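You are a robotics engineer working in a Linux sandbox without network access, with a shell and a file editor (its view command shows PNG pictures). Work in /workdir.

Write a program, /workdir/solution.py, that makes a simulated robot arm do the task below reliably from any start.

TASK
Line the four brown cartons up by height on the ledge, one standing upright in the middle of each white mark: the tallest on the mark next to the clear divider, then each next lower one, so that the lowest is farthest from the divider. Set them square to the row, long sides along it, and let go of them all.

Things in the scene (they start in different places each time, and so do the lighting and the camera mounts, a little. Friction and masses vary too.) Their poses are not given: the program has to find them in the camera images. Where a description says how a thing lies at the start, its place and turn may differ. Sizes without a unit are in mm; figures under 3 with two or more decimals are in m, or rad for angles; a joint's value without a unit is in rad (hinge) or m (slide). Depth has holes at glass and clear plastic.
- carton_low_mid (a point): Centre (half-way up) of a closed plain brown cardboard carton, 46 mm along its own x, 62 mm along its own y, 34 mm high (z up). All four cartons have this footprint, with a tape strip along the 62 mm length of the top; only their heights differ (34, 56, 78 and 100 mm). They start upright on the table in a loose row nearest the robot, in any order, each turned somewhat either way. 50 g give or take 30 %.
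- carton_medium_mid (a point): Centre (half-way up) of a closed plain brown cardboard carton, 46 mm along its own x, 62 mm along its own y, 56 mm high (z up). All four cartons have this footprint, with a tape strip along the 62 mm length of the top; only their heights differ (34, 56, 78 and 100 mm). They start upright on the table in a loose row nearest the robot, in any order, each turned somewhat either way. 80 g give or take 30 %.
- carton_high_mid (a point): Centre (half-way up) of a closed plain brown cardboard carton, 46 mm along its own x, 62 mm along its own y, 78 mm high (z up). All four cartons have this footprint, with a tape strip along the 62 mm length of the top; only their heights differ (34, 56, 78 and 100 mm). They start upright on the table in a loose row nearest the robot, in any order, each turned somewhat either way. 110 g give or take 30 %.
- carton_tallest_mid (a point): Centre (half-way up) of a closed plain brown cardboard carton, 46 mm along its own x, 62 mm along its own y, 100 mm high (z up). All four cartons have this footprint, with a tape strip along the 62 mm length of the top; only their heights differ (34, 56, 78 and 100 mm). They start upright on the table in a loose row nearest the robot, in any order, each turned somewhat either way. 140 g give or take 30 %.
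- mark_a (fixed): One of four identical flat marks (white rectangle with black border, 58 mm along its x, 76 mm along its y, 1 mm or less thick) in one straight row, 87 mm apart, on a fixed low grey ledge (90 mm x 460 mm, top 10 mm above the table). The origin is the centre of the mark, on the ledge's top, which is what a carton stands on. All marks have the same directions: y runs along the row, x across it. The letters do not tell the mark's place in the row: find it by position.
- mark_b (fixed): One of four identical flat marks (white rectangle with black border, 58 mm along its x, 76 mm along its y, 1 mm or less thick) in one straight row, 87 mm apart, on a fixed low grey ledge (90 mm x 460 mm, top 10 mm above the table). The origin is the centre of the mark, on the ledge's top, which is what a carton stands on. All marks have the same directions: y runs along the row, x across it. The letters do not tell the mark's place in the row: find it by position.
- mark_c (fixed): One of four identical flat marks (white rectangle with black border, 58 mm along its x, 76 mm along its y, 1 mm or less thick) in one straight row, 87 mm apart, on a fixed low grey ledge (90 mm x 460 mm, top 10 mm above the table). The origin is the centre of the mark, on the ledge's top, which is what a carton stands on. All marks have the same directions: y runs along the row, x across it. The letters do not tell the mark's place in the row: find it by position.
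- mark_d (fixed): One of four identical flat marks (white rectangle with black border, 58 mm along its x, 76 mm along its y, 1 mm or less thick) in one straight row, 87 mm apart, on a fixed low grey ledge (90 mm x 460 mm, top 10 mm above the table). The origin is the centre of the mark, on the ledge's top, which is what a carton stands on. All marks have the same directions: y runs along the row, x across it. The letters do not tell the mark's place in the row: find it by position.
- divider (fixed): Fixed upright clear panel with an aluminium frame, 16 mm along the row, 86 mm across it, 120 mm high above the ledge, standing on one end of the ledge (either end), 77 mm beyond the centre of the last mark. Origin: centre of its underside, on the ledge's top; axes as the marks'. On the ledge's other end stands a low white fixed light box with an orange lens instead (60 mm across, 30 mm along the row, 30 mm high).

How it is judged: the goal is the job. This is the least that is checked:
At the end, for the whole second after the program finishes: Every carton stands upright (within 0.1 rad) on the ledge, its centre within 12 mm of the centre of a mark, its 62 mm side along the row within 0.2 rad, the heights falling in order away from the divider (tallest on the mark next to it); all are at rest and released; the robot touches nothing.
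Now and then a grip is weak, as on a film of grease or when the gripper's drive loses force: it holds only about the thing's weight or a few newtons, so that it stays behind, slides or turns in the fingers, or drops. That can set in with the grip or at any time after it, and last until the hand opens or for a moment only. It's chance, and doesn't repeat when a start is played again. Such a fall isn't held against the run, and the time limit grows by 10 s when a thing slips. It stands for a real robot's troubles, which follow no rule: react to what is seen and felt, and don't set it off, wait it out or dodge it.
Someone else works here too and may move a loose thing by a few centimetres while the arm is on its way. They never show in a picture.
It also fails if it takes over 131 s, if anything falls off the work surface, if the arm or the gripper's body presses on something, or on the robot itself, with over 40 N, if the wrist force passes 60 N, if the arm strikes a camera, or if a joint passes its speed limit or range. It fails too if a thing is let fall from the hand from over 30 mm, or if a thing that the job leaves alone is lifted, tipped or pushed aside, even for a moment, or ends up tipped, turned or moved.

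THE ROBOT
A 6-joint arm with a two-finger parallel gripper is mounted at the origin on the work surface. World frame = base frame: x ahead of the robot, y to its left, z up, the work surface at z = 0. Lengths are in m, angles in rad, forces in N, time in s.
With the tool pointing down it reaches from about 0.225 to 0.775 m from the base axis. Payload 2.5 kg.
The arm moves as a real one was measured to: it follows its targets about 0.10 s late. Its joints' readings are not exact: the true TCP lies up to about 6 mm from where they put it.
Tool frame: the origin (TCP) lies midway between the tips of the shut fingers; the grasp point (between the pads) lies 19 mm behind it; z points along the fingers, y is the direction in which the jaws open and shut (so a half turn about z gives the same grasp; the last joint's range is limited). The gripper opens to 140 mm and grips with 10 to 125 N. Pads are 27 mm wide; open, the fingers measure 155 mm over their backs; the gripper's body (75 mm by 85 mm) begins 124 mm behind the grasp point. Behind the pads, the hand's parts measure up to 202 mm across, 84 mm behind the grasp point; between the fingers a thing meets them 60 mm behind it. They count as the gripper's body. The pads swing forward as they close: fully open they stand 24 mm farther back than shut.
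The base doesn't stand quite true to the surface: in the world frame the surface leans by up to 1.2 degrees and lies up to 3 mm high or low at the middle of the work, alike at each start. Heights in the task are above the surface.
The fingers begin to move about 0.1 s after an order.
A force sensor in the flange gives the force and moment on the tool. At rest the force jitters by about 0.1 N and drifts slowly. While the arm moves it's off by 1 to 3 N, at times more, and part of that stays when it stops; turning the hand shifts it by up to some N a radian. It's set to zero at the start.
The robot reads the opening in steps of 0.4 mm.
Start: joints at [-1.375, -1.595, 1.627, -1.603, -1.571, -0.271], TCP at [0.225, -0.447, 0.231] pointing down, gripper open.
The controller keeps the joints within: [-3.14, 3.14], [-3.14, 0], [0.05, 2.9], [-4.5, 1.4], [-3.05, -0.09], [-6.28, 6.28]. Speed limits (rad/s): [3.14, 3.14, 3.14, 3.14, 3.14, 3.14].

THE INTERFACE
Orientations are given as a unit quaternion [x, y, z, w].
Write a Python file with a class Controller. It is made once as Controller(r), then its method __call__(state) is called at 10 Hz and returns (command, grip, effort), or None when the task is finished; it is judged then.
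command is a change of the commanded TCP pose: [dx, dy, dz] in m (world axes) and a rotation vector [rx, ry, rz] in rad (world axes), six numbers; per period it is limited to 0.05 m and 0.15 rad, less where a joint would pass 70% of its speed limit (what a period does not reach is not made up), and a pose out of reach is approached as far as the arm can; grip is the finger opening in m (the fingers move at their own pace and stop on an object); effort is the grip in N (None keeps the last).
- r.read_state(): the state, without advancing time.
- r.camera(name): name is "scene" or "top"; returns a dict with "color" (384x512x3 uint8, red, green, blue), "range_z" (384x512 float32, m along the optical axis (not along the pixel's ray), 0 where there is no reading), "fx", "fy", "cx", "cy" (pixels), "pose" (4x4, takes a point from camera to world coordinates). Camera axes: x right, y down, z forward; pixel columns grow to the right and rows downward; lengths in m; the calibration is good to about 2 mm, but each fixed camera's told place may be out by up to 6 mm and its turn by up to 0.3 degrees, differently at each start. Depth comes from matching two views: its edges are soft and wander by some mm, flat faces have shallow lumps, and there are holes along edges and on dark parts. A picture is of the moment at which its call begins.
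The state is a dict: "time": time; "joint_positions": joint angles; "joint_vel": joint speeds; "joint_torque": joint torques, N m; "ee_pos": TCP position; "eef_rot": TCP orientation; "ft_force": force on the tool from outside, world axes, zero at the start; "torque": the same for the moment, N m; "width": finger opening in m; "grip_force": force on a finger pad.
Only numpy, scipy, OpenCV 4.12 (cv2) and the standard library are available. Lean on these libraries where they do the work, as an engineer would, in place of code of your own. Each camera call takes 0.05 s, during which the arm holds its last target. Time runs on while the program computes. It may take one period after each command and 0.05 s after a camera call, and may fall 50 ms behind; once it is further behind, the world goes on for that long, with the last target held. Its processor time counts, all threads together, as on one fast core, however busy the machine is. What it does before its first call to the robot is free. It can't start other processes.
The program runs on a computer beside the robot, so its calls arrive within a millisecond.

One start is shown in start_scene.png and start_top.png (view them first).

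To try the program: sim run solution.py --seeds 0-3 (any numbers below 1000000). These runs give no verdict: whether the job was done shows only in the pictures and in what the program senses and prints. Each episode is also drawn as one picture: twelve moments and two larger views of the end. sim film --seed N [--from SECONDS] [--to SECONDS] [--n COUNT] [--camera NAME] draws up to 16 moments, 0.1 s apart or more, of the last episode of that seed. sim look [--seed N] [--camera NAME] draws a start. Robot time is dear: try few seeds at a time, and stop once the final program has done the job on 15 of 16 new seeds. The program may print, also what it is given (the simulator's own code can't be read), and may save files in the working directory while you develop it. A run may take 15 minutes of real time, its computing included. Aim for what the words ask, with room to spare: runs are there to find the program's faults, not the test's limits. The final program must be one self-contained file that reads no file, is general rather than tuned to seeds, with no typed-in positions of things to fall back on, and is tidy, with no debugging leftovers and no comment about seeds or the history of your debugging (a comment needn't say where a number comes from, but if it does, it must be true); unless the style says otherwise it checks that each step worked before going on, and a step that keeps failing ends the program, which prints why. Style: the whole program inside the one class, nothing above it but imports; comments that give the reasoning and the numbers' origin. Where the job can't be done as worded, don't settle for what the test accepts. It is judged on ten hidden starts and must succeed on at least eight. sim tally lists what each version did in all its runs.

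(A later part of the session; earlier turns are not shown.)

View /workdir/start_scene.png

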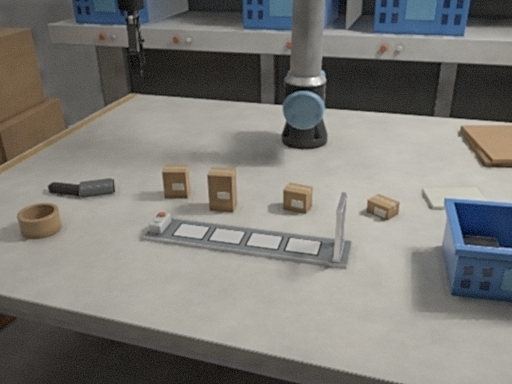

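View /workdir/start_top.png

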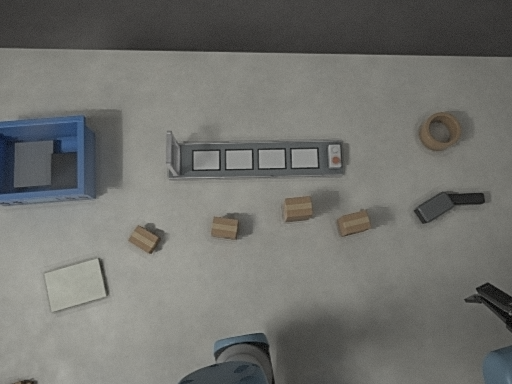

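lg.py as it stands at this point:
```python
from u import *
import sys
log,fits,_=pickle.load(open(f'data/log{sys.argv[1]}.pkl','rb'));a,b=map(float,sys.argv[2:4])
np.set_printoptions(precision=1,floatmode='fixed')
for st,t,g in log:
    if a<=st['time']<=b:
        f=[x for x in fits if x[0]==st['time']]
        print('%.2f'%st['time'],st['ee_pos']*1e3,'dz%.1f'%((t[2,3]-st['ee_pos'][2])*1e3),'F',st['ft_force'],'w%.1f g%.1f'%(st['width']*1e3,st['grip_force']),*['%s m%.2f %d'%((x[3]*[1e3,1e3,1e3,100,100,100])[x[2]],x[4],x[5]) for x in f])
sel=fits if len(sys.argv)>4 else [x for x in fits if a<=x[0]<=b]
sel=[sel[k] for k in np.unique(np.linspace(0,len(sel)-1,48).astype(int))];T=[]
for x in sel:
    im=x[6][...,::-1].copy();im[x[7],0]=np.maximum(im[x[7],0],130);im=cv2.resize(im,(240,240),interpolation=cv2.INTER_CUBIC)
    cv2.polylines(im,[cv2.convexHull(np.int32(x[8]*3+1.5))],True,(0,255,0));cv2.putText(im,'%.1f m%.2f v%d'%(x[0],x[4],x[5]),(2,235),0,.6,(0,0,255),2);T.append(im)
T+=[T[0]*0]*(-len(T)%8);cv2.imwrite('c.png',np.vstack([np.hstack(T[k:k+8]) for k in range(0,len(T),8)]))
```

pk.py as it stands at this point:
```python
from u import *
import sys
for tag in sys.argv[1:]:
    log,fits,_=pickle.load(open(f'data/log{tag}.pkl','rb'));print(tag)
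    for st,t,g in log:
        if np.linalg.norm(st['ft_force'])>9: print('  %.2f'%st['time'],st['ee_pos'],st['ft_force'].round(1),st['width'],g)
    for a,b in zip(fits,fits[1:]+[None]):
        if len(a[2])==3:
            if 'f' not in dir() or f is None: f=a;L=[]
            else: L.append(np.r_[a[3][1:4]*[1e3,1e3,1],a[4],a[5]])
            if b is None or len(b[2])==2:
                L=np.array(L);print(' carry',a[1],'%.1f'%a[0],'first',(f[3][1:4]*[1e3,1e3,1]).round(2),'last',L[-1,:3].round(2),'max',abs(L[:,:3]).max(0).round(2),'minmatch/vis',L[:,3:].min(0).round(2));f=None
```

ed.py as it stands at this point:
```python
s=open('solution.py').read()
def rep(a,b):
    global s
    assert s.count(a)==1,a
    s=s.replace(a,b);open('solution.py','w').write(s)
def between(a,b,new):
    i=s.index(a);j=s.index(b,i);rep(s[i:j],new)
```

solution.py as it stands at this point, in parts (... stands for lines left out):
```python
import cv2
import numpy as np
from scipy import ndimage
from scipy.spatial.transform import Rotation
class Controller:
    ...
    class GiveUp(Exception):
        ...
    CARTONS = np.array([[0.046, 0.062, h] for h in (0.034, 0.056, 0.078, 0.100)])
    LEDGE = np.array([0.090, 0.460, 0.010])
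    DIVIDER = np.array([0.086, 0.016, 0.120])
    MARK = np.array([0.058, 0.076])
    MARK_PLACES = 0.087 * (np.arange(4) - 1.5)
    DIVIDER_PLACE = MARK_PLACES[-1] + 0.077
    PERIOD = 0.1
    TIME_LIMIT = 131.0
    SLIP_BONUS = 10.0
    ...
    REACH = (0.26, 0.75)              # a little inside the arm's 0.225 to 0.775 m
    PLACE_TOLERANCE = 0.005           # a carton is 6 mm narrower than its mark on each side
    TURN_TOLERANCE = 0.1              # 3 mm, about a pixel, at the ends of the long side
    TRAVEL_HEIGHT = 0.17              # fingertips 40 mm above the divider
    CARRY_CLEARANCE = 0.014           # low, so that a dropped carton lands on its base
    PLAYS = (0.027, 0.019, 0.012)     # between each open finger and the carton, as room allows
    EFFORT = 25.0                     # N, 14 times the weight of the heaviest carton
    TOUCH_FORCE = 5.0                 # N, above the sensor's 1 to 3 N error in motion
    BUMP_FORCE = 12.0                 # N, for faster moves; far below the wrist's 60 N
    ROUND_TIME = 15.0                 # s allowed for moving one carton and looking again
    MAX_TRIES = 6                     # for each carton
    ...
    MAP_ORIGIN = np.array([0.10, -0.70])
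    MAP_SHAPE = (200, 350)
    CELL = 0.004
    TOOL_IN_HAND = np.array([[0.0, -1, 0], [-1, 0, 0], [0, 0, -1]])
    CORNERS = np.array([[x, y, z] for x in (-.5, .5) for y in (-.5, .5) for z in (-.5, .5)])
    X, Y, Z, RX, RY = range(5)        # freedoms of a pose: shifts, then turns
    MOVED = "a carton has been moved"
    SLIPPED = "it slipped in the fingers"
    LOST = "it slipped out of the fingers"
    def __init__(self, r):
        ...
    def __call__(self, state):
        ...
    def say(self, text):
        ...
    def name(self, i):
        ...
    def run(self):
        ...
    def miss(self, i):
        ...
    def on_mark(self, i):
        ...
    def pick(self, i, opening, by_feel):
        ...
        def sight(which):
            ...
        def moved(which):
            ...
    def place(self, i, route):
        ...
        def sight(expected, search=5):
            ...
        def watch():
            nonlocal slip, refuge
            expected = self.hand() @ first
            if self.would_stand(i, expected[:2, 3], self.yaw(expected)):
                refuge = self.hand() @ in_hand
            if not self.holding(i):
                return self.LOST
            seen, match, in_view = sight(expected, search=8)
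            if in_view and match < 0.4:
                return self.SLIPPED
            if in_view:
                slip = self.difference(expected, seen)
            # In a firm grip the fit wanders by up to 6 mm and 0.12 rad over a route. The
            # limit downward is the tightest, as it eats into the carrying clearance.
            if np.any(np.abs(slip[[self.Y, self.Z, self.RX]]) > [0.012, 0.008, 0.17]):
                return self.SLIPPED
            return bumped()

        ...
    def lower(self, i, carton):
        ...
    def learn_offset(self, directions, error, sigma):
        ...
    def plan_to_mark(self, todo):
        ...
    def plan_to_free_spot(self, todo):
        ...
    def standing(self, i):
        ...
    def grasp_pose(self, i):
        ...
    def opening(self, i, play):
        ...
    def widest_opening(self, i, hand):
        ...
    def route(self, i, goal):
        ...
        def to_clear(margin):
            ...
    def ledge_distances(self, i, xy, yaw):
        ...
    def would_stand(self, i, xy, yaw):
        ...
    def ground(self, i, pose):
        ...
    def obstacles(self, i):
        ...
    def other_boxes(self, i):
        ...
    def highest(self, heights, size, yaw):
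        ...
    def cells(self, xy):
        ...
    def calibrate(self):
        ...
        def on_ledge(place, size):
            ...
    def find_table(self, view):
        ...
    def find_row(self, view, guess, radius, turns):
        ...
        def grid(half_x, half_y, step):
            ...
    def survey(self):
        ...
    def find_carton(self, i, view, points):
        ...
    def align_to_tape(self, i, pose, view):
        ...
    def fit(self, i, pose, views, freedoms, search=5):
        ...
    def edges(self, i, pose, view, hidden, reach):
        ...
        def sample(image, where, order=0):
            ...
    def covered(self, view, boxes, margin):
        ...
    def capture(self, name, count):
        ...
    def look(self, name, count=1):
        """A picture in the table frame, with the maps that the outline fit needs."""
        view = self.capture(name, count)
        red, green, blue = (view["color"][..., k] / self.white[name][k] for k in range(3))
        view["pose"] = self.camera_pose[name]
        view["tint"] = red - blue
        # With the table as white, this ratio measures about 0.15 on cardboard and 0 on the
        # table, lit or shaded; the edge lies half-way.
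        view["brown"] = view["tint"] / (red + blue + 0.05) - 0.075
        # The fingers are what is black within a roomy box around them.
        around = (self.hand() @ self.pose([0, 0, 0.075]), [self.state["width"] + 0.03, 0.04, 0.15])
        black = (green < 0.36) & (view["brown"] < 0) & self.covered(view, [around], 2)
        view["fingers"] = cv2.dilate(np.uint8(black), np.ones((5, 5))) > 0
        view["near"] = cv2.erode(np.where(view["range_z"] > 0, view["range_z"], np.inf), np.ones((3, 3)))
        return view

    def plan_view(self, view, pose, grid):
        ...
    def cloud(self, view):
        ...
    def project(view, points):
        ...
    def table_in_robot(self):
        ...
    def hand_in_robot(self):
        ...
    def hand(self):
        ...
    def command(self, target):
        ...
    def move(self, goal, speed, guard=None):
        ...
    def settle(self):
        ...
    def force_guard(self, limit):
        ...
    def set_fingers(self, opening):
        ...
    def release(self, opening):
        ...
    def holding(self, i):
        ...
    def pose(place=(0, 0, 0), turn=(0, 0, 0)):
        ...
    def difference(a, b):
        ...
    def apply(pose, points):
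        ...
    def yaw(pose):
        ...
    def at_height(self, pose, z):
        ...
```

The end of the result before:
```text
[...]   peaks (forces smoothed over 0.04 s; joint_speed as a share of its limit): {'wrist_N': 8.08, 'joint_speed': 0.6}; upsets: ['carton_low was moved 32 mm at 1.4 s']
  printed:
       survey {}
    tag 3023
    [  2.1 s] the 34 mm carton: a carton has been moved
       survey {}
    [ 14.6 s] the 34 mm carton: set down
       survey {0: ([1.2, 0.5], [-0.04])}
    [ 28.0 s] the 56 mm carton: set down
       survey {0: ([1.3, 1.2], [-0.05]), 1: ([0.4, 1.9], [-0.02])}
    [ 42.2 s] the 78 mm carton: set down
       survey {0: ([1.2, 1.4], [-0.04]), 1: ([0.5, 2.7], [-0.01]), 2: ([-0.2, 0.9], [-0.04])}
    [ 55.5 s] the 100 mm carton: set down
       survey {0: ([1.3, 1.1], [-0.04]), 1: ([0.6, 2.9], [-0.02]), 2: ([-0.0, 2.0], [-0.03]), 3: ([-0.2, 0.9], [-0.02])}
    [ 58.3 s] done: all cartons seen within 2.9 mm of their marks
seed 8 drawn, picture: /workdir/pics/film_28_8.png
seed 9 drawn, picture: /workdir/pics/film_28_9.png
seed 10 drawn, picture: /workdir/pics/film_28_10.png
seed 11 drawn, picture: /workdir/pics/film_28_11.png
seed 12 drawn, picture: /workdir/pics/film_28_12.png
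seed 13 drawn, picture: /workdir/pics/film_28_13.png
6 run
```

```bash
cd /workdir; python3 lg.py 2137 43.5 47.7; cp c.png b.png; python3 lg.py 472 64.5 71.4 | cut -c1-130; python3 pk.py 472 1716 7355 2137 3089 3023 | grep -v '^  '
```

View /workdir/c.png

View /workdir/pics/film_28_8.png

```text
43.63 [370.3 206.0  44.2] dz-15.5 F [-2.0  0.0  1.1] w100.2 g0.0 [3.4 0.4] m1.00 1
43.78 [370.3 206.0  35.1] dz-14.3 F [-2.0  0.5  0.9] w100.2 g0.0 [3.3 0.2] m1.00 1
43.93 [370.5 206.0  27.0] dz-14.3 F [-1.8  0.1  1.0] w100.2 g0.0 [3.9 0.5] m1.00 1
44.08 [370.5 205.9  19.0] dz-6.3 F [-1.5  0.8  0.9] w100.2 g0.0 [ 3.3 -0.2] m0.94 1
44.23 [370.3 205.9  13.0] dz-0.3 F [-1.7  0.4  0.5] w100.2 g0.0
44.33 [370.4 205.9  12.7] dz0.0 F [-2.1  0.6  1.0] w100.2 g0.0
44.43 [370.4 205.9  12.7] dz0.0 F [-2.0  0.4  1.0] w100.2 g0.0
44.53 [370.4 205.9  12.7] dz0.0 F [-1.8  0.4  0.4] w77.5 g0.0
44.63 [370.4 205.9  12.7] dz0.0 F [-2.0  0.4  0.6] w52.5 g0.0
44.73 [370.7 206.0  12.9] dz-0.2 F [-1.8  0.2  3.7] w45.4 g24.4
44.83 [370.6 206.0  12.9] dz5.9 F [-1.5  0.4  1.8] w45.4 g25.6 [4.7 0.2] m0.93 1 [-1.8 -2.5  0.1] m0.92 1
45.03 [370.2 205.9  14.2] dz16.7 F [-1.6  0.5 -0.5] w45.7 g2.4 [ 0.1 -1.3  0.2] m0.93 1
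45.18 [370.1 205.9  21.5] dz0.0 F [-1.7  0.4 -1.5] w45.7 g2.0 [-0.0 -8.6  0.0] m0.93 1
45.33 [370.7 206.2  28.1] dz-6.7 F [-2.1  0.7  1.5] w45.7 g1.7
45.43 [370.1 205.9  22.7] dz-1.3 F [-1.7  0.4  0.5] w45.7 g2.3
45.53 [370.0 205.9  21.5] dz-0.1 F [-1.7  0.4  0.7] w45.7 g2.4
45.63 [370.0 205.9  21.4] dz0.0 F [-1.8  0.3  0.4] w45.7 g2.4 [ 0.1 -8.5  0.3] m0.94 1
45.78 [370.0 205.9  21.4] dz0.0 F [-2.0  0.4  0.3] w45.7 g2.4
45.88 [370.0 205.9  21.4] dz-0.0 F [-1.9  0.6  0.5] w45.7 g2.4
45.98 [370.0 205.9  21.4] dz-0.5 F [-1.8  0.5  0.3] w45.7 g2.4
46.08 [370.0 205.9  21.3] dz-1.0 F [-1.8  0.5  0.6] w45.7 g2.4
46.18 [370.0 205.9  20.8] dz-1.0 F [-1.4  0.6  0.6] w45.7 g2.5
46.28 [370.0 205.9  20.3] dz-1.1 F [-1.6  0.3  0.8] w45.7 g2.5
46.38 [370.0 205.9  19.7] dz-1.0 F [-1.4  0.2  0.6] w45.7 g2.5
46.48 [370.0 205.9  19.2] dz-1.0 F [-1.5  0.6  0.7] w45.7 g2.5
46.58 [370.0 205.9  18.6] dz-1.0 F [-1.3  0.6  0.9] w45.7 g2.3
46.68 [370.0 205.9  18.1] dz-1.1 F [-1.4  0.6  1.0] w45.7 g2.3
46.78 [370.0 205.9  17.5] dz-1.0 F [-1.6  0.4  1.2] w45.7 g2.3
46.88 [370.0 205.9  17.0] dz-1.0 F [-1.5  0.7  0.8] w45.7 g2.3
46.98 [370.0 205.9  16.4] dz-1.1 F [-1.8  0.6  1.0] w45.7 g2.3
47.08 [370.0 205.9  15.9] dz-0.5 F [-1.7  0.8  1.1] w45.7 g2.3
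47.18 [370.0 205.9  15.4] dz-0.1 F [-1.5  0.4  0.9] w45.7 g2.3
47.28 [370.0 205.9  15.4] dz0.0 F [-1.8  0.4  1.0] w68.4 g0.0
47.38 [370.0 205.9  15.4] dz0.0 F [-1.7  0.3  1.2] w93.4 g0.0
47.48 [370.0 205.9  15.4] dz0.0 F [-1.7  0.6  1.0] w100.2 g0.0
47.58 [370.0 205.9  15.4] dz7.3 F [-1.9  0.7  1.0] w100.2 g0.0
47.68 [369.8 205.8  17.1] dz20.2 F [-1.8  0.5 -0.3] w100.2 g0.0
64.53 [ 443.9 -246.5   48.2] dz-14.3 F [-0.3  0.7  0.9] w100.2 g0.0
64.67 [ 444.0 -246.6   40.2] dz-14.3 F [-0.6  0.7  1.4] w100.2 g0.0
64.83 [ 444.1 -246.6   32.2] dz-6.3 F [-0.2  1.2  1.1] w100.2 g0.0
64.97 [ 444.0 -246.4   26.2] dz-0.2 F [-0.9  0.8  0.5] w100.2 g0.0
65.08 [ 444.0 -246.5   25.9] dz0.0 F [-0.7  0.9  0.5] w100.2 g0.0
65.17 [ 444.1 -246.5   25.9] dz0.0 F [-0.9  1.1  0.3] w100.2 g0.0
65.28 [ 444.1 -246.5   25.9] dz0.0 F [-0.7  1.0  0.2] w77.5 g0.0
65.38 [ 444.1 -246.5   25.9] dz-0.0 F [0.7 0.6 0.9] w52.5 g0.0
65.47 [ 444.2 -246.7   26.1] dz-0.2 F [-0.3  0.8  2.4] w45.7 g24.7
65.58 [ 444.2 -246.7   26.1] dz5.9 F [-0.6  0.7  2.5] w45.7 g24.7 [6.8 3.5] m0.81 0 [ 0.3 -4.4 -1.3] m1.00 0
65.78 [ 443.9 -246.4   27.3] dz16.7 F [-0.5  0.8 -1.3] w45.7 g3.9 [ 1.0 -5.3  3.3] m0.88 0
65.92 [ 443.8 -246.4   34.6] dz15.5 F [-0.8  0.9 -1.4] w45.7 g3.2 [  0.1 -10.9  -1.4] m0.94 0
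66.08 [ 444.0 -246.6   45.1] dz5.0 F [-0.3  0.7 -1.2] w45.7 g2.9 [ 0.8 -0.9  5.6] m0.27 0
66.22 [ 444.0 -244.2   49.9] dz0.1 F [-0.3 -0.8 -0.6] w45.7 g3.7 [ 0.6  0.0 -0.2] m0.22 0
66.38 [ 444.0 -232.0   50.1] dz-0.1 F [-0.6 -2.0  0.1] w45.7 g3.8 [-1.1 -0.0  4.5] m0.29 0
66.53 [ 444.0 -212.4   50.0] dz-0.1 F [ 0.1 -1.3  0.5] w45.7 g3.8 [-2.8 -0.0  2.2] m0.26 0
66.67 [ 444.0 -192.4   50.0] dz0.0 F [-0.6  0.0 -0.3] w45.7 g3.8 [-0.4  0.0  2.2] m0.24 1
66.83 [ 444.0 -181.4   50.0] dz-0.0 F [-0.4  3.7 -0.2] w45.7 g3.8
66.92 [ 444.1 -190.3   50.1] dz-0.1 F [ 0.0 -0.2 -0.4] w45.7 g3.8
67.03 [ 444.0 -192.2   50.0] dz0.0 F [-0.5  1.8 -0.2] w45.7 g3.8
67.12 [ 444.0 -192.4   50.0] dz-0.0 F [-0.7  1.7 -0.3] w45.7 g3.8 [0.5 0.0 4.0] m0.16 1
67.28 [ 444.0 -192.4   50.0] dz0.0 F [-0.6  1.7 -0.3] w45.7 g3.8
67.38 [ 444.0 -192.3   50.0] dz0.0 F [-0.5  1.7 -0.3] w45.7 g3.8
67.47 [ 444.0 -192.3   50.0] dz-1.2 F [-0.5  1.6 -0.3] w45.7 g3.8
67.58 [ 444.1 -192.4   49.7] dz-2.1 F [-0.7  1.3  0.1] w45.7 g3.8
67.67 [ 444.1 -192.4   48.7] dz-2.2 F [-1.1  1.4  0.4] w45.7 g3.9
67.78 [ 444.1 -192.4   47.5] dz-2.3 F [-0.5  1.0  0.6] w45.7 g4.0
67.88 [ 444.1 -192.4   46.3] dz-2.3 F [-0.5  0.8  0.8] w45.7 g4.1
67.97 [ 444.1 -192.4   45.1] dz-2.3 F [-0.7  1.0  0.7] w45.7 g4.3
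68.08 [ 444.1 -192.4   44.0] dz-2.3 F [-0.8  1.1  0.7] w45.7 g3.8
68.17 [ 444.1 -192.4   42.8] dz-2.2 F [-0.5  1.2  0.5] w45.7 g3.7
68.28 [ 444.1 -192.4   41.6] dz-2.2 F [-0.7  1.3  0.5] w45.7 g3.7
68.38 [ 444.1 -192.4   40.4] dz-2.2 F [-0.6  1.2  0.8] w45.7 g3.7
68.47 [ 444.1 -192.4   39.3] dz-2.3 F [-0.9  0.9  0.7] w45.7 g3.7
68.58 [ 444.2 -192.4   38.1] dz-2.2 F [-1.5  0.7  0.3] w45.7 g3.7
68.67 [ 444.2 -192.4   36.9] dz-2.2 F [-0.6  0.8  0.3] w45.7 g3.7
68.78 [ 444.2 -192.4   35.7] dz-2.2 F [-0.9  0.9  0.8] w45.7 g3.7
68.88 [ 444.2 -192.4   34.5] dz-2.2 F [-1.1  0.7  0.6] w45.7 g3.7
68.97 [ 444.2 -192.4   33.4] dz-2.2 F [-0.9  0.6  0.7] w45.7 g3.7
69.08 [ 444.2 -192.4   32.2] dz-2.2 F [-1.1  1.0  0.6] w45.7 g3.7
69.17 [ 444.2 -192.4   31.0] dz-1.6 F [-0.8  0.7  0.5] w45.7 g3.7
69.28 [ 444.2 -192.4   30.0] dz-1.2 F [-1.1  0.9  0.3] w45.7 g3.7
69.38 [ 444.2 -192.4   29.3] dz-1.1 F [-1.0  1.1  0.7] w45.7 g3.7
69.47 [ 444.2 -192.4   28.7] dz-1.1 F [-0.8  1.1  0.5] w45.7 g3.7
69.58 [ 444.2 -192.4   28.1] dz-1.1 F [-1.1  1.1  0.5] w45.7 g3.7
69.67 [ 444.2 -192.4   27.5] dz-1.1 F [-0.9  0.7  0.1] w45.7 g3.7
69.78 [ 444.2 -192.5   26.9] dz-1.1 F [-0.8  0.5  0.7] w45.7 g3.7
69.88 [ 444.3 -192.5   26.4] dz-1.1 F [-1.0  1.0  0.5] w45.7 g3.7
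69.97 [ 444.3 -192.4   25.8] dz-1.1 F [-0.6  0.9  0.6] w45.7 g3.7
70.08 [ 444.3 -192.4   25.2] dz-1.1 F [-0.7  0.8  0.5] w45.7 g3.7
70.17 [ 444.3 -192.4   24.6] dz-1.1 F [-0.6  0.8  0.5] w45.7 g3.7
70.28 [ 444.3 -192.5   24.0] dz-1.1 F [-0.7  0.8  0.8] w45.7 g3.7
70.38 [ 444.3 -192.5   23.4] dz-1.1 F [-0.9  0.6  0.7] w45.7 g3.7
70.47 [ 444.3 -192.5   22.8] dz-1.1 F [-0.9  0.6  0.5] w45.7 g3.7
70.58 [ 444.3 -192.5   22.2] dz-1.1 F [-0.8  0.7  0.3] w46.1 g3.7
70.67 [ 444.3 -192.5   21.6] dz-1.1 F [-0.9  0.9  0.2] w46.1 g3.7
70.78 [ 444.3 -192.5   21.1] dz-1.1 F [-1.1  1.0  0.9] w46.1 g3.7
70.88 [ 444.3 -192.5   20.5] dz-0.5 F [-0.8  0.8  0.9] w46.1 g3.7
70.97 [ 444.3 -192.5   20.0] dz-0.1 F [-1.1  0.8  0.5] w46.1 g3.7
71.08 [ 444.3 -192.4   19.9] dz0.0 F [-1.0  0.7  0.4] w68.4 g0.0
71.17 [ 444.3 -192.4   19.9] dz0.0 F [-1.0  0.6  0.5] w93.4 g0.0
71.28 [ 444.3 -192.4   19.9] dz0.0 F [-0.9  0.5  0.4] w100.2 g0.0
71.38 [ 444.3 -192.4   19.9] dz8.2 F [-0.9  0.5  0.3] w100.2 g0.0
472
 carry 0 11.5 first [-0.69 -2.1  -0.02] last [ 1.   -1.88 -0.02] max [1.75 1.88 0.06] minmatch/vis [0.66 1.  ]
 carry 1 24.3 first [-1.05 -2.91  0.01] last [-1.79 -1.53 -0.01] max [1.79 2.74 0.03] minmatch/vis [0.85 1.  ]
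 carry 3 39.4 first [-2.65 -1.92  0.  ] last [-4.45  0.1  -0.01] max [4.45 2.95 0.02] minmatch/vis [0.91 1.  ]
 carry 2 67.1 first [ 0.28 -4.41 -0.01] last [0.55 0.   0.04] max [ 2.84 10.85  0.06] minmatch/vis [0.16 0.  ]
 carry 2 81.1 first [ 0.82 -4.77  0.  ] last [ 2.05 -3.05 -0.02] max [ 2.9  11.88  0.04] minmatch/vis [0.56 0.  ]
1716
 carry 0 12.1 first [-1.83 -2.81  0.02] last [-2.45 -4.55 -0.02] max [2.45 4.55 0.04] minmatch/vis [0.72 1.  ]
 carry 1 27.7 first [-1.37 -2.13 -0.  ] last [-3.69 -2.58 -0.01] max [3.69 2.58 0.03] minmatch/vis [0.88 1.  ]
 carry 2 40.6 first [ 1.36  0.6  -0.  ] last [ 1.33 -1.06 -0.03] max [1.33 3.06 0.03] minmatch/vis [0.87 1.  ]
 carry 3 54.0 first [ 0.66 -0.93  0.  ] last [ 0.74 -1.74 -0.01] max [1.17 1.74 0.02] minmatch/vis [0.85 1.  ]
7355
 carry 0 9.7 first [-4.52 -1.52 -0.01] last [-5.36 -1.73 -0.01] max [5.36 1.73 0.06] minmatch/vis [0.67 1.  ]
 carry 1 25.0 first [-6.96 -2.36 -0.01] last [-9.63 -2.52 -0.01] max [9.63 2.52 0.02] minmatch/vis [0.9 1. ]
 carry 2 38.1 first [-0.85 -0.14  0.01] last [-1.38 -1.32 -0.02] max [1.38 1.32 0.03] minmatch/vis [0.91 1.  ]
 carry 3 53.2 first [ 2.79 -0.37  0.  ] last [ 1.67 -1.    0.  ] max [1.67 1.27 0.02] minmatch/vis [0.85 1.  ]
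2137
 carry 0 7.8 first [ 0.15 -2.15  0.04] last [ 1.53 -2.19 -0.05] max [1.53 2.52 0.1 ] minmatch/vis [0.68 1.  ]
 carry 2 21.4 first [-2.53 -2.87  0.01] last [ 0.76 -6.77 -0.01] max [3.14 6.77 0.06] minmatch/vis [0.81 1.  ]
 carry 3 34.7 first [-0.58 -1.61  0.  ] last [-2.77 -2.27 -0.02] max [3.15 2.27 0.04] minmatch/vis [0.82 1.  ]
 carry 1 45.6 first [-1.79 -2.51  0.  ] last [ 0.1  -8.47  0.  ] max [0.1  8.62 0.  ] minmatch/vis [0.93 1.  ]
 carry 1 59.3 first [-1.59 -2.42  0.01] last [-3.6  -2.4  -0.05] max [3.6  2.4  0.07] minmatch/vis [0.86 1.  ]
3089
 carry 0 9.3 first [-2.26 -0.92  0.02] last [-4.93 -0.13 -0.05] max [4.93 2.5  0.11] minmatch/vis [0.74 1.  ]
 carry 1 23.3 first [ 0.35 -2.07  0.03] last [ 0.22 -0.56 -0.03] max [0.35 2.24 0.07] minmatch/vis [0.77 1.  ]
 carry 2 37.3 first [-1.67 -1.04  0.  ] last [-2.41 -1.05 -0.03] max [2.41 2.46 0.03] minmatch/vis [0.76 1.  ]
 carry 3 50.2 first [-0.2  -1.27  0.01] last [-1.69  0.09  0.02] max [1.69 1.82 0.03] minmatch/vis [0.75 1.  ]
3023
 carry 0 11.6 first [-1.14 -0.69 -0.02] last [-2.04 -2.62 -0.01] max [2.04 2.62 0.05] minmatch/vis [0.74 1.  ]
 carry 1 25.0 first [-0.56 -1.1   0.02] last [-0.73 -2.12 -0.04] max [1.37 2.12 0.06] minmatch/vis [0.83 1.  ]
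 carry 2 39.2 first [-0.57 -1.34 -0.01] last [-2.55 -2.13 -0.02] max [2.55 2.48 0.04] minmatch/vis [0.86 1.  ]
 carry 3 52.5 first [-0.44 -0.76 -0.  ] last [-0.67 -2.4  -0.02] max [0.67 2.91 0.02] minmatch/vis [0.92 1.  ]
```

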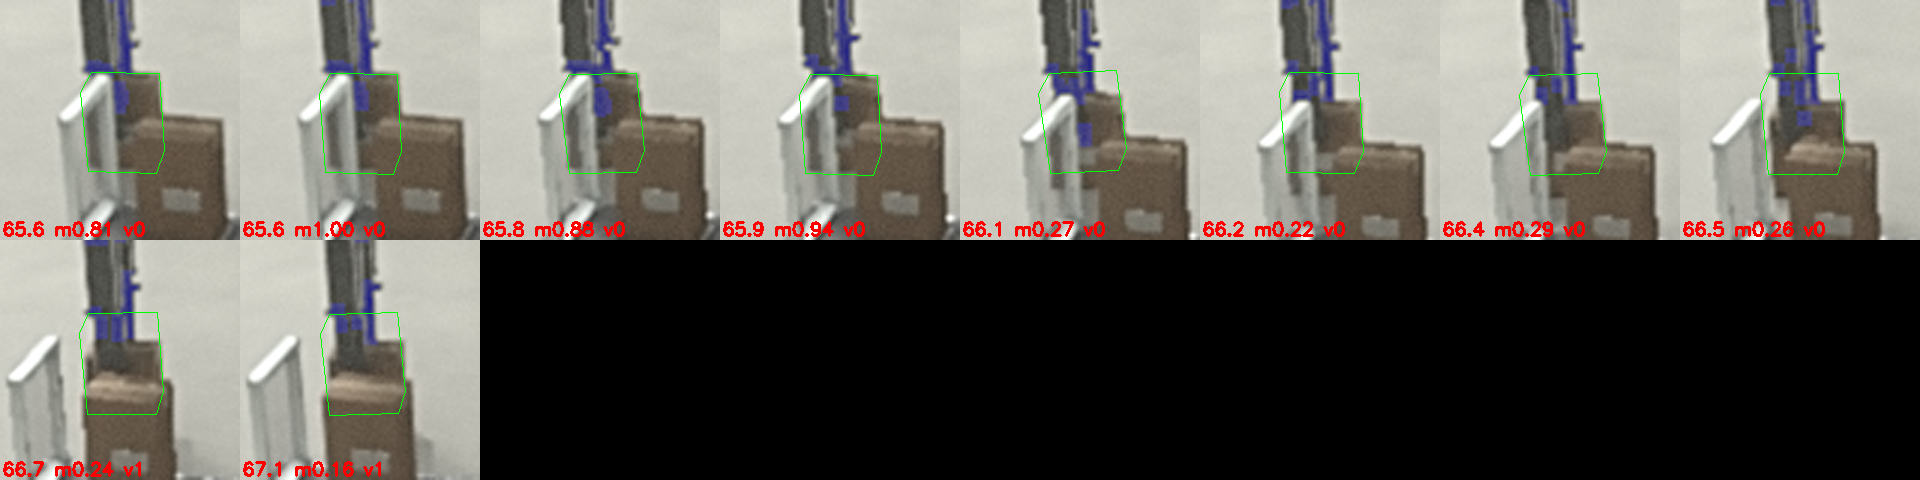

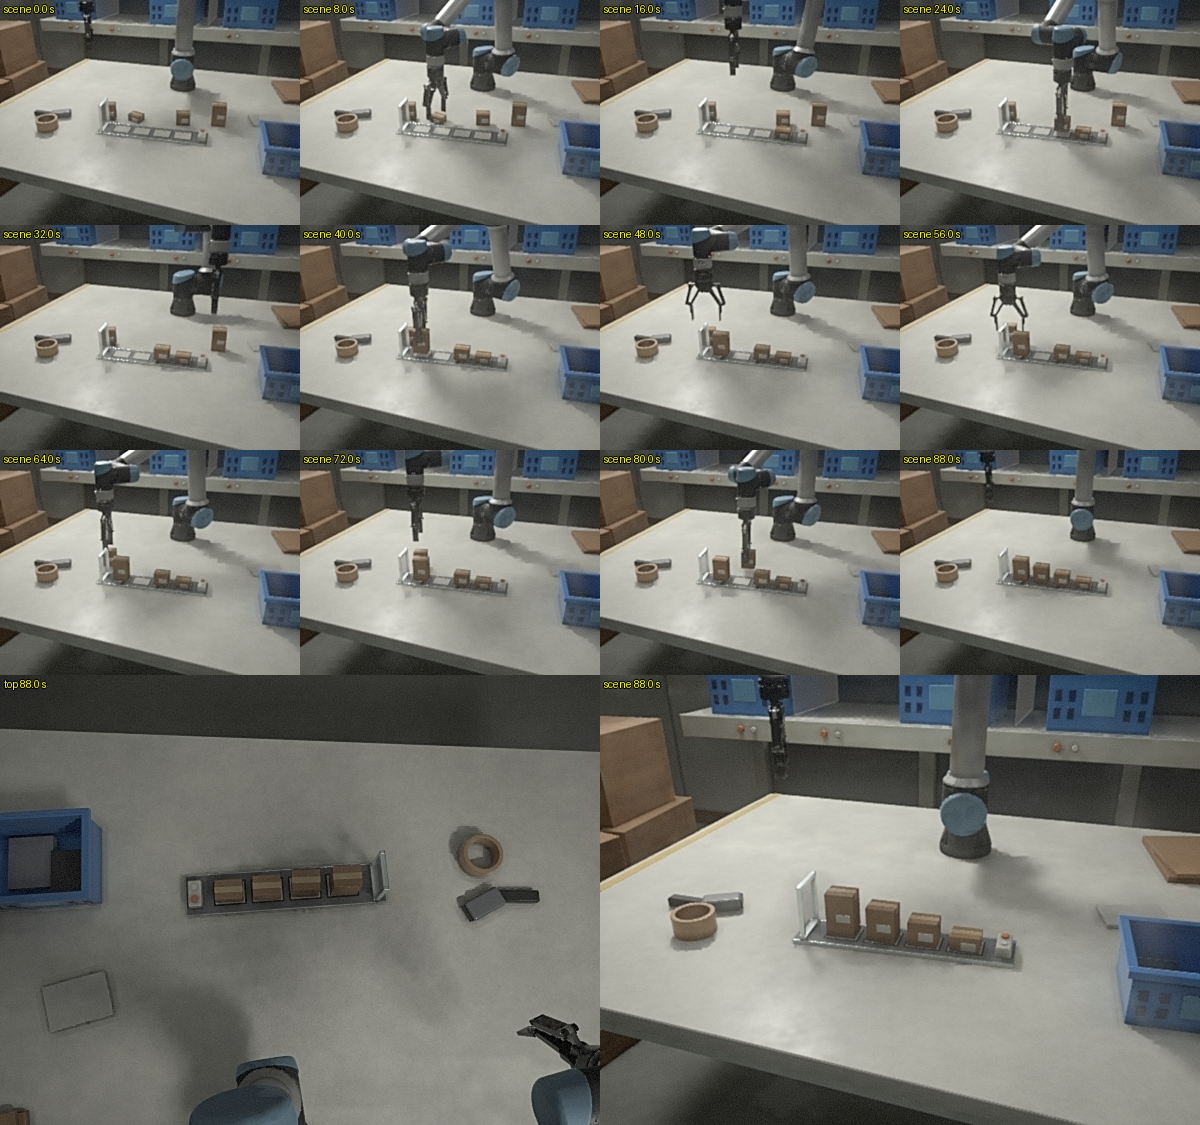

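```bash
cd /workdir; python3 - <<'E'
from ed import *
rep("""                return self.SLIPPED
            return bumped()""","""                return self.SLIPPED
            if self.state["grip_force"] < self.EFFORT / 4:     # felt even where it can't be seen
                return "the grip has lost its force"
            return bumped()""")
rep("green < 0.36","green < 0.45")
E
cat > inj.txt <<'E'
    dropped=();left=0;cur=None
    def place(s,i,route):
        s.cur=i;r=yield from super().place(i,route);s.cur=None;return r
    def inject(s,o):
        i=s.cur
        if o is None: return o
        if i is not None and i not in s.dropped and len(s.dropped)<3:
            h=s.hand();d=s.ledge_distances(i,h[:2,3],s.yaw(h))[0]
            if d<DD and i in WHICH: s.dropped+=(i,);s.left=3;print('   INJECT',i,s.state['time'],d)
        if s.left: s.left-=1;return o[0],0.049,o[2]
        return o
E
(cat solution.py tail.txt inj.txt; echo "DD=0.04;WHICH=(0,1,3)") > devi.py; sim run devi.py --seeds 4-6 | grep -v learn
```

```text
seed 4: ran (84.62 s, 1.62 s of it while the program computed)
  peaks (forces smoothed over 0.04 s; joint_speed as a share of its limit): {'wrist_N': 9.03, 'joint_speed': 0.61}
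  printed:
       survey {}
    tag 2156
       INJECT 0 7.7083 0.03511458407229533
    [  9.0 s] the 34 mm carton: it slipped out of the fingers
       survey {0: ([-64.2, 6.1], [-0.14, -0.11, -0.05])}
    [ 19.5 s] the 34 mm carton: it slipped in the fingers
       survey {0: ([4.0, 2.2], [0.0])}
       INJECT 1 28.7667 0.039756394832584585
    [ 32.3 s] the 56 mm carton: it slipped in the fingers
       survey {0: ([3.9, 2.2], [-0.0])}
    [ 44.7 s] the 56 mm carton: set down
       survey {0: ([4.1, 2.3], [-0.0]), 1: ([-1.6, 1.5], [-0.01])}
    [ 57.2 s] the 78 mm carton: set down
       survey {0: ([4.0, 2.2], [-0.0]), 1: ([-1.6, 1.3], [-0.0]), 2: ([-0.3, 1.6], [-0.04])}
       INJECT 3 66.0 0.02923079450839275
    [ 69.7 s] the 100 mm carton: it slipped in the fingers
       survey {0: ([4.0, 2.2], [-0.01]), 1: ([-1.4, 1.4], [-0.01]), 2: ([-0.3, 1.6], [-0.04])}
    [ 80.7 s] the 100 mm carton: set down
       survey {0: ([4.0, 2.1], [-0.0]), 1: ([-1.5, 1.3], [-0.0]), 2: ([-0.4, 1.6], [-0.04]), 3: ([2.3, 2.6], [-0.01])}
    [ 83.0 s] done: all cartons seen within 4.5 mm of their marks
seed 5: ran (111.59 s, 1.49 s of it while the program computed)
  peaks (forces smoothed over 0.04 s; joint_speed as a share of its limit): {'wrist_N': 8.78, 'joint_speed': 0.64}
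  printed:
       survey {}
    tag 3654
       INJECT 0 7.15 0.031719314105992547
    [  8.5 s] the 34 mm carton: it slipped out of the fingers
       survey {0: ([-77.8, -59.0], [-0.05, -0.15, -0.09])}
    [ 20.7 s] the 34 mm carton: set down
       survey {0: ([2.5, 1.3], [0.05])}
    [ 31.3 s] the 56 mm carton: the grip has lost its force
       survey {0: ([2.5, 1.3], [0.04])}
       INJECT 1 40.6 0.03629772152672121
    [ 44.2 s] the 56 mm carton: it slipped in the fingers
       survey {0: ([2.4, 1.3], [0.04])}
    [ 56.4 s] the 56 mm carton: set down
       survey {0: ([2.6, 0.8], [0.05]), 1: ([-2.0, 2.0], [-0.02])}
    [ 70.0 s] the 78 mm carton: set down
       survey {0: ([2.5, 0.8], [0.05]), 1: ([-2.1, 1.5], [-0.02]), 2: ([-1.0, 2.0], [-0.03])}
       INJECT 3 81.4917 0.03168562602627269
    [ 84.9 s] the 100 mm carton: it slipped in the fingers
       survey {0: ([2.4, 0.9], [0.04]), 1: ([-2.2, 1.6], [-0.04]), 2: ([-1.0, 2.1], [-0.03])}
    [ 96.6 s] the 100 mm carton: it slipped in the fingers
       survey {0: ([2.4, 0.8], [0.05]), 1: ([-2.0, 1.5], [-0.03]), 2: ([-1.0, 1.8], [-0.03])}
    [107.7 s] the 100 mm carton: set down
       survey {0: ([2.5, 0.8], [0.05]), 1: ([-2.1, 1.8], [-0.04]), 2: ([-1.0, 1.2], [-0.03]), 3: ([0.1, 0.5], [-0.02])}
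    [110.1 s] done: all cartons seen within 2.7 mm of their marks
seed 6: ran (130.1 s, 2.0 s of it while the program computed)
  peaks (forces smoothed over 0.04 s; joint_speed as a share of its limit): {'wrist_N': 11.15, 'joint_speed': 0.65}
  printed:
       survey {}
    tag 6329
       INJECT 0 6.4667 0.038573073963245094
    [  7.8 s] the 34 mm carton: it slipped out of the fingers
       survey {0: ([-71.0, 132.3], [-0.02, -0.14, 0.19])}
    [ 19.9 s] the 34 mm carton: set down
       survey {0: ([2.4, 0.6], [-0.02])}
       INJECT 1 30.3417 0.03514938082000439
    [ 33.6 s] the 56 mm carton: it slipped in the fingers
       survey {0: ([2.3, 0.6], [-0.02])}
    [ 40.7 s] the 56 mm carton: a carton has been moved
       survey {0: ([2.3, 0.6], [-0.02]), 1: ([-69.2, 127.9], [0.06, -0.11, -0.03])}
    [ 55.4 s] the 56 mm carton: set down
       survey {0: ([2.3, 0.7], [-0.02]), 1: ([-2.6, -0.6], [-0.02])}
    [ 68.2 s] the 78 mm carton: set down
       survey {0: ([2.2, 0.8], [-0.03]), 1: ([-2.7, -0.4], [-0.03]), 2: ([-0.0, 1.7], [-0.03])}
       INJECT 3 78.6833 0.031825207439278025
    [ 82.4 s] the 100 mm carton: it slipped in the fingers
       survey {0: ([2.3, 0.7], [-0.03]), 1: ([-2.7, -0.6], [-0.02]), 2: ([-0.0, 1.8], [-0.03])}
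    [ 89.0 s] the 100 mm carton: a carton has been moved
       survey {0: ([2.3, 0.8], [-0.03]), 1: ([-2.6, -0.6], [-0.02]), 2: ([0.0, 1.8], [-0.02])}
    [101.2 s] the 100 mm carton: it slipped in the fingers
       survey {0: ([2.3, 0.8], [-0.02]), 1: ([-2.6, -0.6], [-0.03]), 2: ([-0.1, 1.8], [-0.02])}
    [107.3 s] the 100 mm carton: a carton has been moved
       survey {0: ([2.4, 0.8], [-0.03]), 1: ([-2.5, -0.4], [-0.02]), 2: ([-0.1, 1.8], [-0.03])}
    [119.6 s] the 100 mm carton: it slipped in the fingers
       survey {0: ([2.3, 0.7], [-0.03]), 1: ([-2.6, -0.5], [-0.02]), 2: ([0.0, 1.7], [-0.03])}
    [126.0 s] the 100 mm carton: a carton has been moved
       survey {0: ([2.4, 0.8], [-0.02]), 1: ([-2.6, -0.5], [-0.02]), 2: ([-0.1, 1.8], [-0.02])}
    [128.5 s] giving up: the 100 mm carton is off its mark after 6 tries
seed 4 drawn, picture: /workdir/pics/film_31_4.png
seed 5 drawn, picture: /workdir/pics/film_31_5.png
seed 6 drawn, picture: /workdir/pics/film_31_6.png
3 run
```

```bash
cd /workdir; python3 lg.py 2156 15.5 18 | cut -c1-140; echo; python3 lg.py 3654 91 94 | cut -c1-140; cp c.png b.png;echo;  python3 lg.py 6329 38.5 40.7| cut -c1-140;echo; python3 lg.py 6329 87 100 | grep ' m[01]' | cut -c1-170
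```

View /workdir/c.png

```text
15.53 [593.5 113.4  45.7] dz-17.0 F [-0.4  2.3  0.8] w100.2 g0.0 [ 1.7 -0.0] m0.69 1
15.68 [593.6 113.4  36.2] dz-17.0 F [-0.7  2.4  1.5] w100.2 g0.0 [ 2.2 -1.0] m0.73 1
15.83 [593.6 113.4  26.7] dz-3.1 F [-1.2  2.9  1.1] w100.2 g0.0 [ 2.1 -1.0] m0.70 1
15.98 [593.1 113.4  20.4] dz3.2 F [-0.7  2.7 -1.0] w100.2 g0.0 [ 3.1 -1.0] m0.65 1
16.13 [593.6 113.4  23.5] dz0.1 F [-0.7  2.7 -0.1] w100.2 g0.0
16.23 [593.5 113.4  23.6] dz-0.0 F [-1.2  2.7 -0.3] w100.2 g0.0
16.33 [593.5 113.4  23.6] dz-0.0 F [-0.8  2.6 -0.6] w77.5 g0.0
16.43 [593.5 113.4  23.6] dz0.0 F [-0.9  2.6 -0.5] w52.5 g0.0
16.53 [593.6 113.4  23.8] dz-0.2 F [-2.3  2.9  3.3] w46.5 g23.5
16.63 [593.6 113.4  23.8] dz6.9 F [-2.1  3.1  3.3] w46.5 g23.5 [ 1.9 -0.6] m0.74 1 [-0.5 -3.2  2.6] m0.76 1
16.83 [593.3 113.4  25.3] dz12.5 F [-1.1  2.7 -1.5] w46.5 g23.8 [-0.4 -1.4  4.2] m0.88 1
16.98 [593.3 113.4  32.1] dz5.8 F [-0.8  2.5 -1.2] w46.5 g23.8 [ 0.3 -0.8 -7.8] m0.96 1
17.13 [595.6 113.3  37.6] dz0.3 F [-1.9  2.4 -0.6] w46.5 g23.8 [ 0.2 -0.4 -5.5] m0.76 1
17.28 [605.1 112.4  37.9] dz0.2 F [-2.5  3.1 -0.1] w46.5 g23.8 [ 0.1 -0.1 -6.8] m0.95 1
17.43 [620.9 110.9  38.0] dz0.2 F [-2.4  2.6 -1.0] w46.5 g23.8 [-0.1 -0.4 -5.8] m0.89 1
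17.58 [636.9 109.4  38.1] dz0.2 F [-2.0  3.4 -0.8] w46.5 g23.8 [ -0.5  -3.8 -14.5] m0.80 1
17.73 [650.9 108.0  38.1] dz0.2 F [-0.7  2.4 -0.5] w46.5 g23.8 [ -0.9  -3.8 -16.9] m0.84 1
17.88 [657.2 107.4  38.1] dz0.1 F [-0.9  2.8 -0.6] w46.5 g23.8
17.98 [657.5 107.4  38.1] dz0.2 F [-0.9  2.6 -0.6] w46.5 g23.8 [ -1.0  -4.2 -17.7] m0.84 1

91.10 [559.2 -92.2  53.2] dz-0.2 F [ 1.5  0.1 -0.0] w100.2 g0.0
91.20 [559.3 -92.2  52.9] dz0.0 F [1.5 0.1 0.2] w100.2 g0.0
91.30 [559.4 -92.2  52.9] dz0.0 F [1.6 0.1 0.3] w100.2 g0.0
91.40 [559.4 -92.2  52.9] dz0.0 F [ 1.6 -0.1  0.1] w77.5 g0.0
91.50 [559.4 -92.2  52.9] dz0.0 F [ 1.6 -0.1  0.2] w52.5 g0.0
91.60 [559.4 -92.3  53.1] dz-0.1 F [1.1 0.2 2.5] w45.4 g24.9
91.70 [559.4 -92.3  53.1] dz5.9 F [ 1.3 -0.2  2.4] w45.4 g24.9 [-6.3 -2.6] m0.81 1 [0.2 3.9 0.1] m0.80 1
91.90 [559.1 -92.1  54.3] dz16.8 F [ 1.6  0.3 -2.5] w45.4 g24.8 [-0.0 -2.1 -0.5] m0.93 1
92.05 [559.3 -92.1  61.5] dz15.6 F [ 1.3 -0.5 -3.8] w45.4 g24.8 [ 0.4 -6.5  1.3] m0.90 1
92.20 [560.0 -92.2  72.0] dz5.2 F [ 1.2 -0.0 -2.9] w45.4 g24.8 [ 0.4 -6.3  1.8] m0.84 1
92.35 [562.5 -92.3  76.8] dz0.6 F [-0.1  0.2 -1.3] w45.7 g14.6 [ 0.4 -7.0  1.2] m0.86 1
92.50 [573.4 -92.7  77.2] dz0.0 F [-0.6 -0.6 -1.8] w45.4 g29.2 [  0.2 -10.3   0.5] m0.92 1
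92.65 [582.9 -93.1  77.0] dz0.1 F [ 3.6 -0.2 -1.5] w45.4 g29.2
92.75 [574.9 -92.6  76.8] dz0.3 F [ 0.6 -0.2 -1.7] w45.4 g29.2
92.85 [573.5 -92.6  77.1] dz0.1 F [ 1.7 -0.3 -1.4] w45.4 g29.2
92.95 [573.3 -92.6  77.0] dz0.0 F [ 1.8 -0.1 -1.8] w45.4 g29.2 [  0.2 -10.3   0.4] m0.92 1
93.10 [572.0 -92.6  76.9] dz0.1 F [ 2.4 -0.1 -2.5] w45.4 g29.2
93.20 [567.9 -92.5  76.9] dz0.0 F [ 2.1  0.2 -2.1] w45.4 g29.2
93.30 [563.2 -92.3  76.8] dz0.1 F [ 1.9  0.1 -1.9] w45.4 g29.2
93.40 [559.8 -92.2  76.8] dz0.1 F [ 1.7 -0.1 -1.6] w45.4 g29.2
93.50 [559.1 -92.2  76.8] dz0.0 F [ 2.3  0.1 -1.5] w45.4 g29.2
93.60 [559.0 -92.2  76.7] dz-1.1 F [ 2.1  0.0 -1.5] w45.4 g29.2
93.70 [559.0 -92.1  76.4] dz-1.9 F [ 2.0  0.0 -1.4] w45.4 g29.2
93.80 [559.0 -92.1  75.3] dz-2.1 F [ 2.4 -0.2 -1.3] w45.4 g29.2
93.90 [559.0 -92.1  74.2] dz-2.0 F [ 1.3 -0.0 -1.4] w45.4 g29.2
94.00 [559.0 -92.1  73.0] dz-2.0 F [ 1.6 -0.1 -1.5] w45.4 g29.2

38.55 [523.6  22.1 168.9] dz-25.9 F [ 1.2 -1.7  1.5] w100.2 g0.0 [-1.8 -0.4] m0.95 1
38.70 [523.9  22.0 157.6] dz-33.4 F [ 2.5 -2.0  3.0] w100.2 g0.0 [-1.7 -0.4] m0.94 1
38.85 [524.0  21.9 139.0] dz-33.6 F [ 2.2 -0.8  2.6] w100.2 g0.0 [-1.7 -0.4] m0.96 1
39.00 [524.2  21.8 120.2] dz-33.7 F [ 1.7 -0.9  1.6] w100.2 g0.0 [-1.8 -0.4] m0.97 1
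39.15 [524.4  21.8 101.4] dz-24.3 F [ 1.8 -1.3  2.9] w100.2 g0.0 [-1.6 -0.2] m0.95 1
39.30 [524.2  21.8  84.8] dz-17.2 F [ 2.1 -1.2  0.7] w100.2 g0.0 [-2.0 -0.4] m0.98 1
39.45 [524.5  21.7  75.2] dz-17.0 F [ 1.6 -1.2  1.7] w100.2 g0.0 [-1.9 -0.3] m0.97 1
39.60 [524.6  21.6  65.7] dz-17.0 F [ 1.8 -1.5  1.2] w100.2 g0.0 [-1.8 -0.2] m0.97 1
39.75 [524.7  21.6  56.1] dz-17.0 F [ 1.7 -1.5  0.8] w100.2 g0.0 [-2.0 -0.0] m0.98 1
39.90 [524.8  21.6  46.6] dz-15.4 F [ 2.1 -1.4  1.0] w100.2 g0.0 [-1.6  1.1] m0.97 1
40.05 [524.9  21.5  37.5] dz-14.4 F [ 2.4 -1.6  1.2] w100.2 g0.0 [1.7 1.0] m0.81 1
40.20 [525.0  21.5  29.4] dz-14.3 F [ 1.6 -1.7  2.0] w100.2 g0.0 [2.1 1.2] m0.72 1
40.35 [525.1  21.5  21.4] dz0.0 F [ 1.6 -2.1  1.0] w100.2 g0.0 [3.3 0.2] m0.56 1
40.50 [524.7  21.5  16.8] dz4.6 F [ 2.0 -2.0 -0.5] w100.2 g0.0
40.60 [525.1  21.5  20.6] dz0.8 F [ 2.3 -1.1  0.8] w100.2 g0.0
40.70 [525.1  21.5  21.4] dz8.4 F [ 2.0 -1.6 -0.2] w100.2 g0.0

87.17 [534.8  75.1 171.0] dz-8.2 F [ 1.9 -1.6  0.5] w100.2 g0.0 [2.1 1.0] m0.88 1 [1.6 0.3] m0.99 1 [ 2.2 -0.5] m1.00 1 [-5.5 -5.0] m0.82 1
87.32 [535.2  75.1 169.0] dz-23.0 F [ 1.8 -1.5  1.0] w100.2 g0.0 [-5.6 -5.0] m0.81 1
87.47 [535.5  75.1 159.0] dz-29.7 F [ 1.7 -1.2  2.4] w100.2 g0.0 [-5.5 -5.1] m0.82 1
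87.62 [535.5  75.0 142.6] dz-21.5 F [ 2.2 -2.1  2.2] w100.2 g0.0 [-5.5 -5.0] m0.82 1
87.77 [535.4  75.0 127.9] dz-16.3 F [ 1.8 -1.7  1.1] w100.2 g0.0 [-6.9 -4.7] m0.84 1
87.92 [535.7  74.9 119.0] dz-17.0 F [ 1.7 -0.8  1.4] w100.2 g0.0 [-10.3  -4.4] m0.78 1
88.07 [535.8  74.9 109.6] dz-17.0 F [ 2.0 -1.8  1.5] w100.2 g0.0 [-13.4  -4.8] m0.74 1
88.22 [535.9  74.8 100.1] dz-17.0 F [ 2.1 -0.9  2.0] w100.2 g0.0 [-13.9  -4.9] m0.74 1
88.37 [536.0  74.8  90.6] dz-15.5 F [ 2.1 -1.7  1.2] w100.2 g0.0 [-13.5  -4.8] m0.73 1
88.52 [536.0  74.8  81.4] dz-14.4 F [ 1.8 -1.0  1.1] w100.2 g0.0 [-14.0  -5.0] m0.86 1
88.67 [536.2  74.7  73.4] dz0.0 F [ 1.6 -1.7  1.1] w100.2 g0.0 [-14.6  -5.2] m0.88 1
91.52 [ 224.8 -442.8  231.1] dz-0.8 F [-0.2  0.5  0.5] w100.2 g0.0 [1.8 0.6] m0.90 1 [1.1 0.1] m1.00 1 [ 1.7 -0.7] m1.00 1 [-6.5 -5.4] m0.84 1
98.67 [536.7  74.7  51.2] dz5.9 F [ 1.9 -1.4  2.4] w45.4 g25.0 [-14.2  -4.9] m0.85 1 [-0.1  9.3 -0.3] m0.85 1
98.88 [536.2  74.8  52.4] dz16.7 F [ 2.1 -1.0 -1.7] w45.4 g24.8 [ 0.0 -1.1  0.3] m0.84 1
99.03 [536.1  74.8  59.6] dz0.0 F [ 1.7 -1.3 -2.9] w45.4 g24.8 [-0.2 -8.8 -0.1] m0.98 1
99.47 [536.0  74.8  59.5] dz0.0 F [ 2.4 -1.5 -0.7] w45.4 g24.8 [-0.1 -8.8  0.0] m0.99 1
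```

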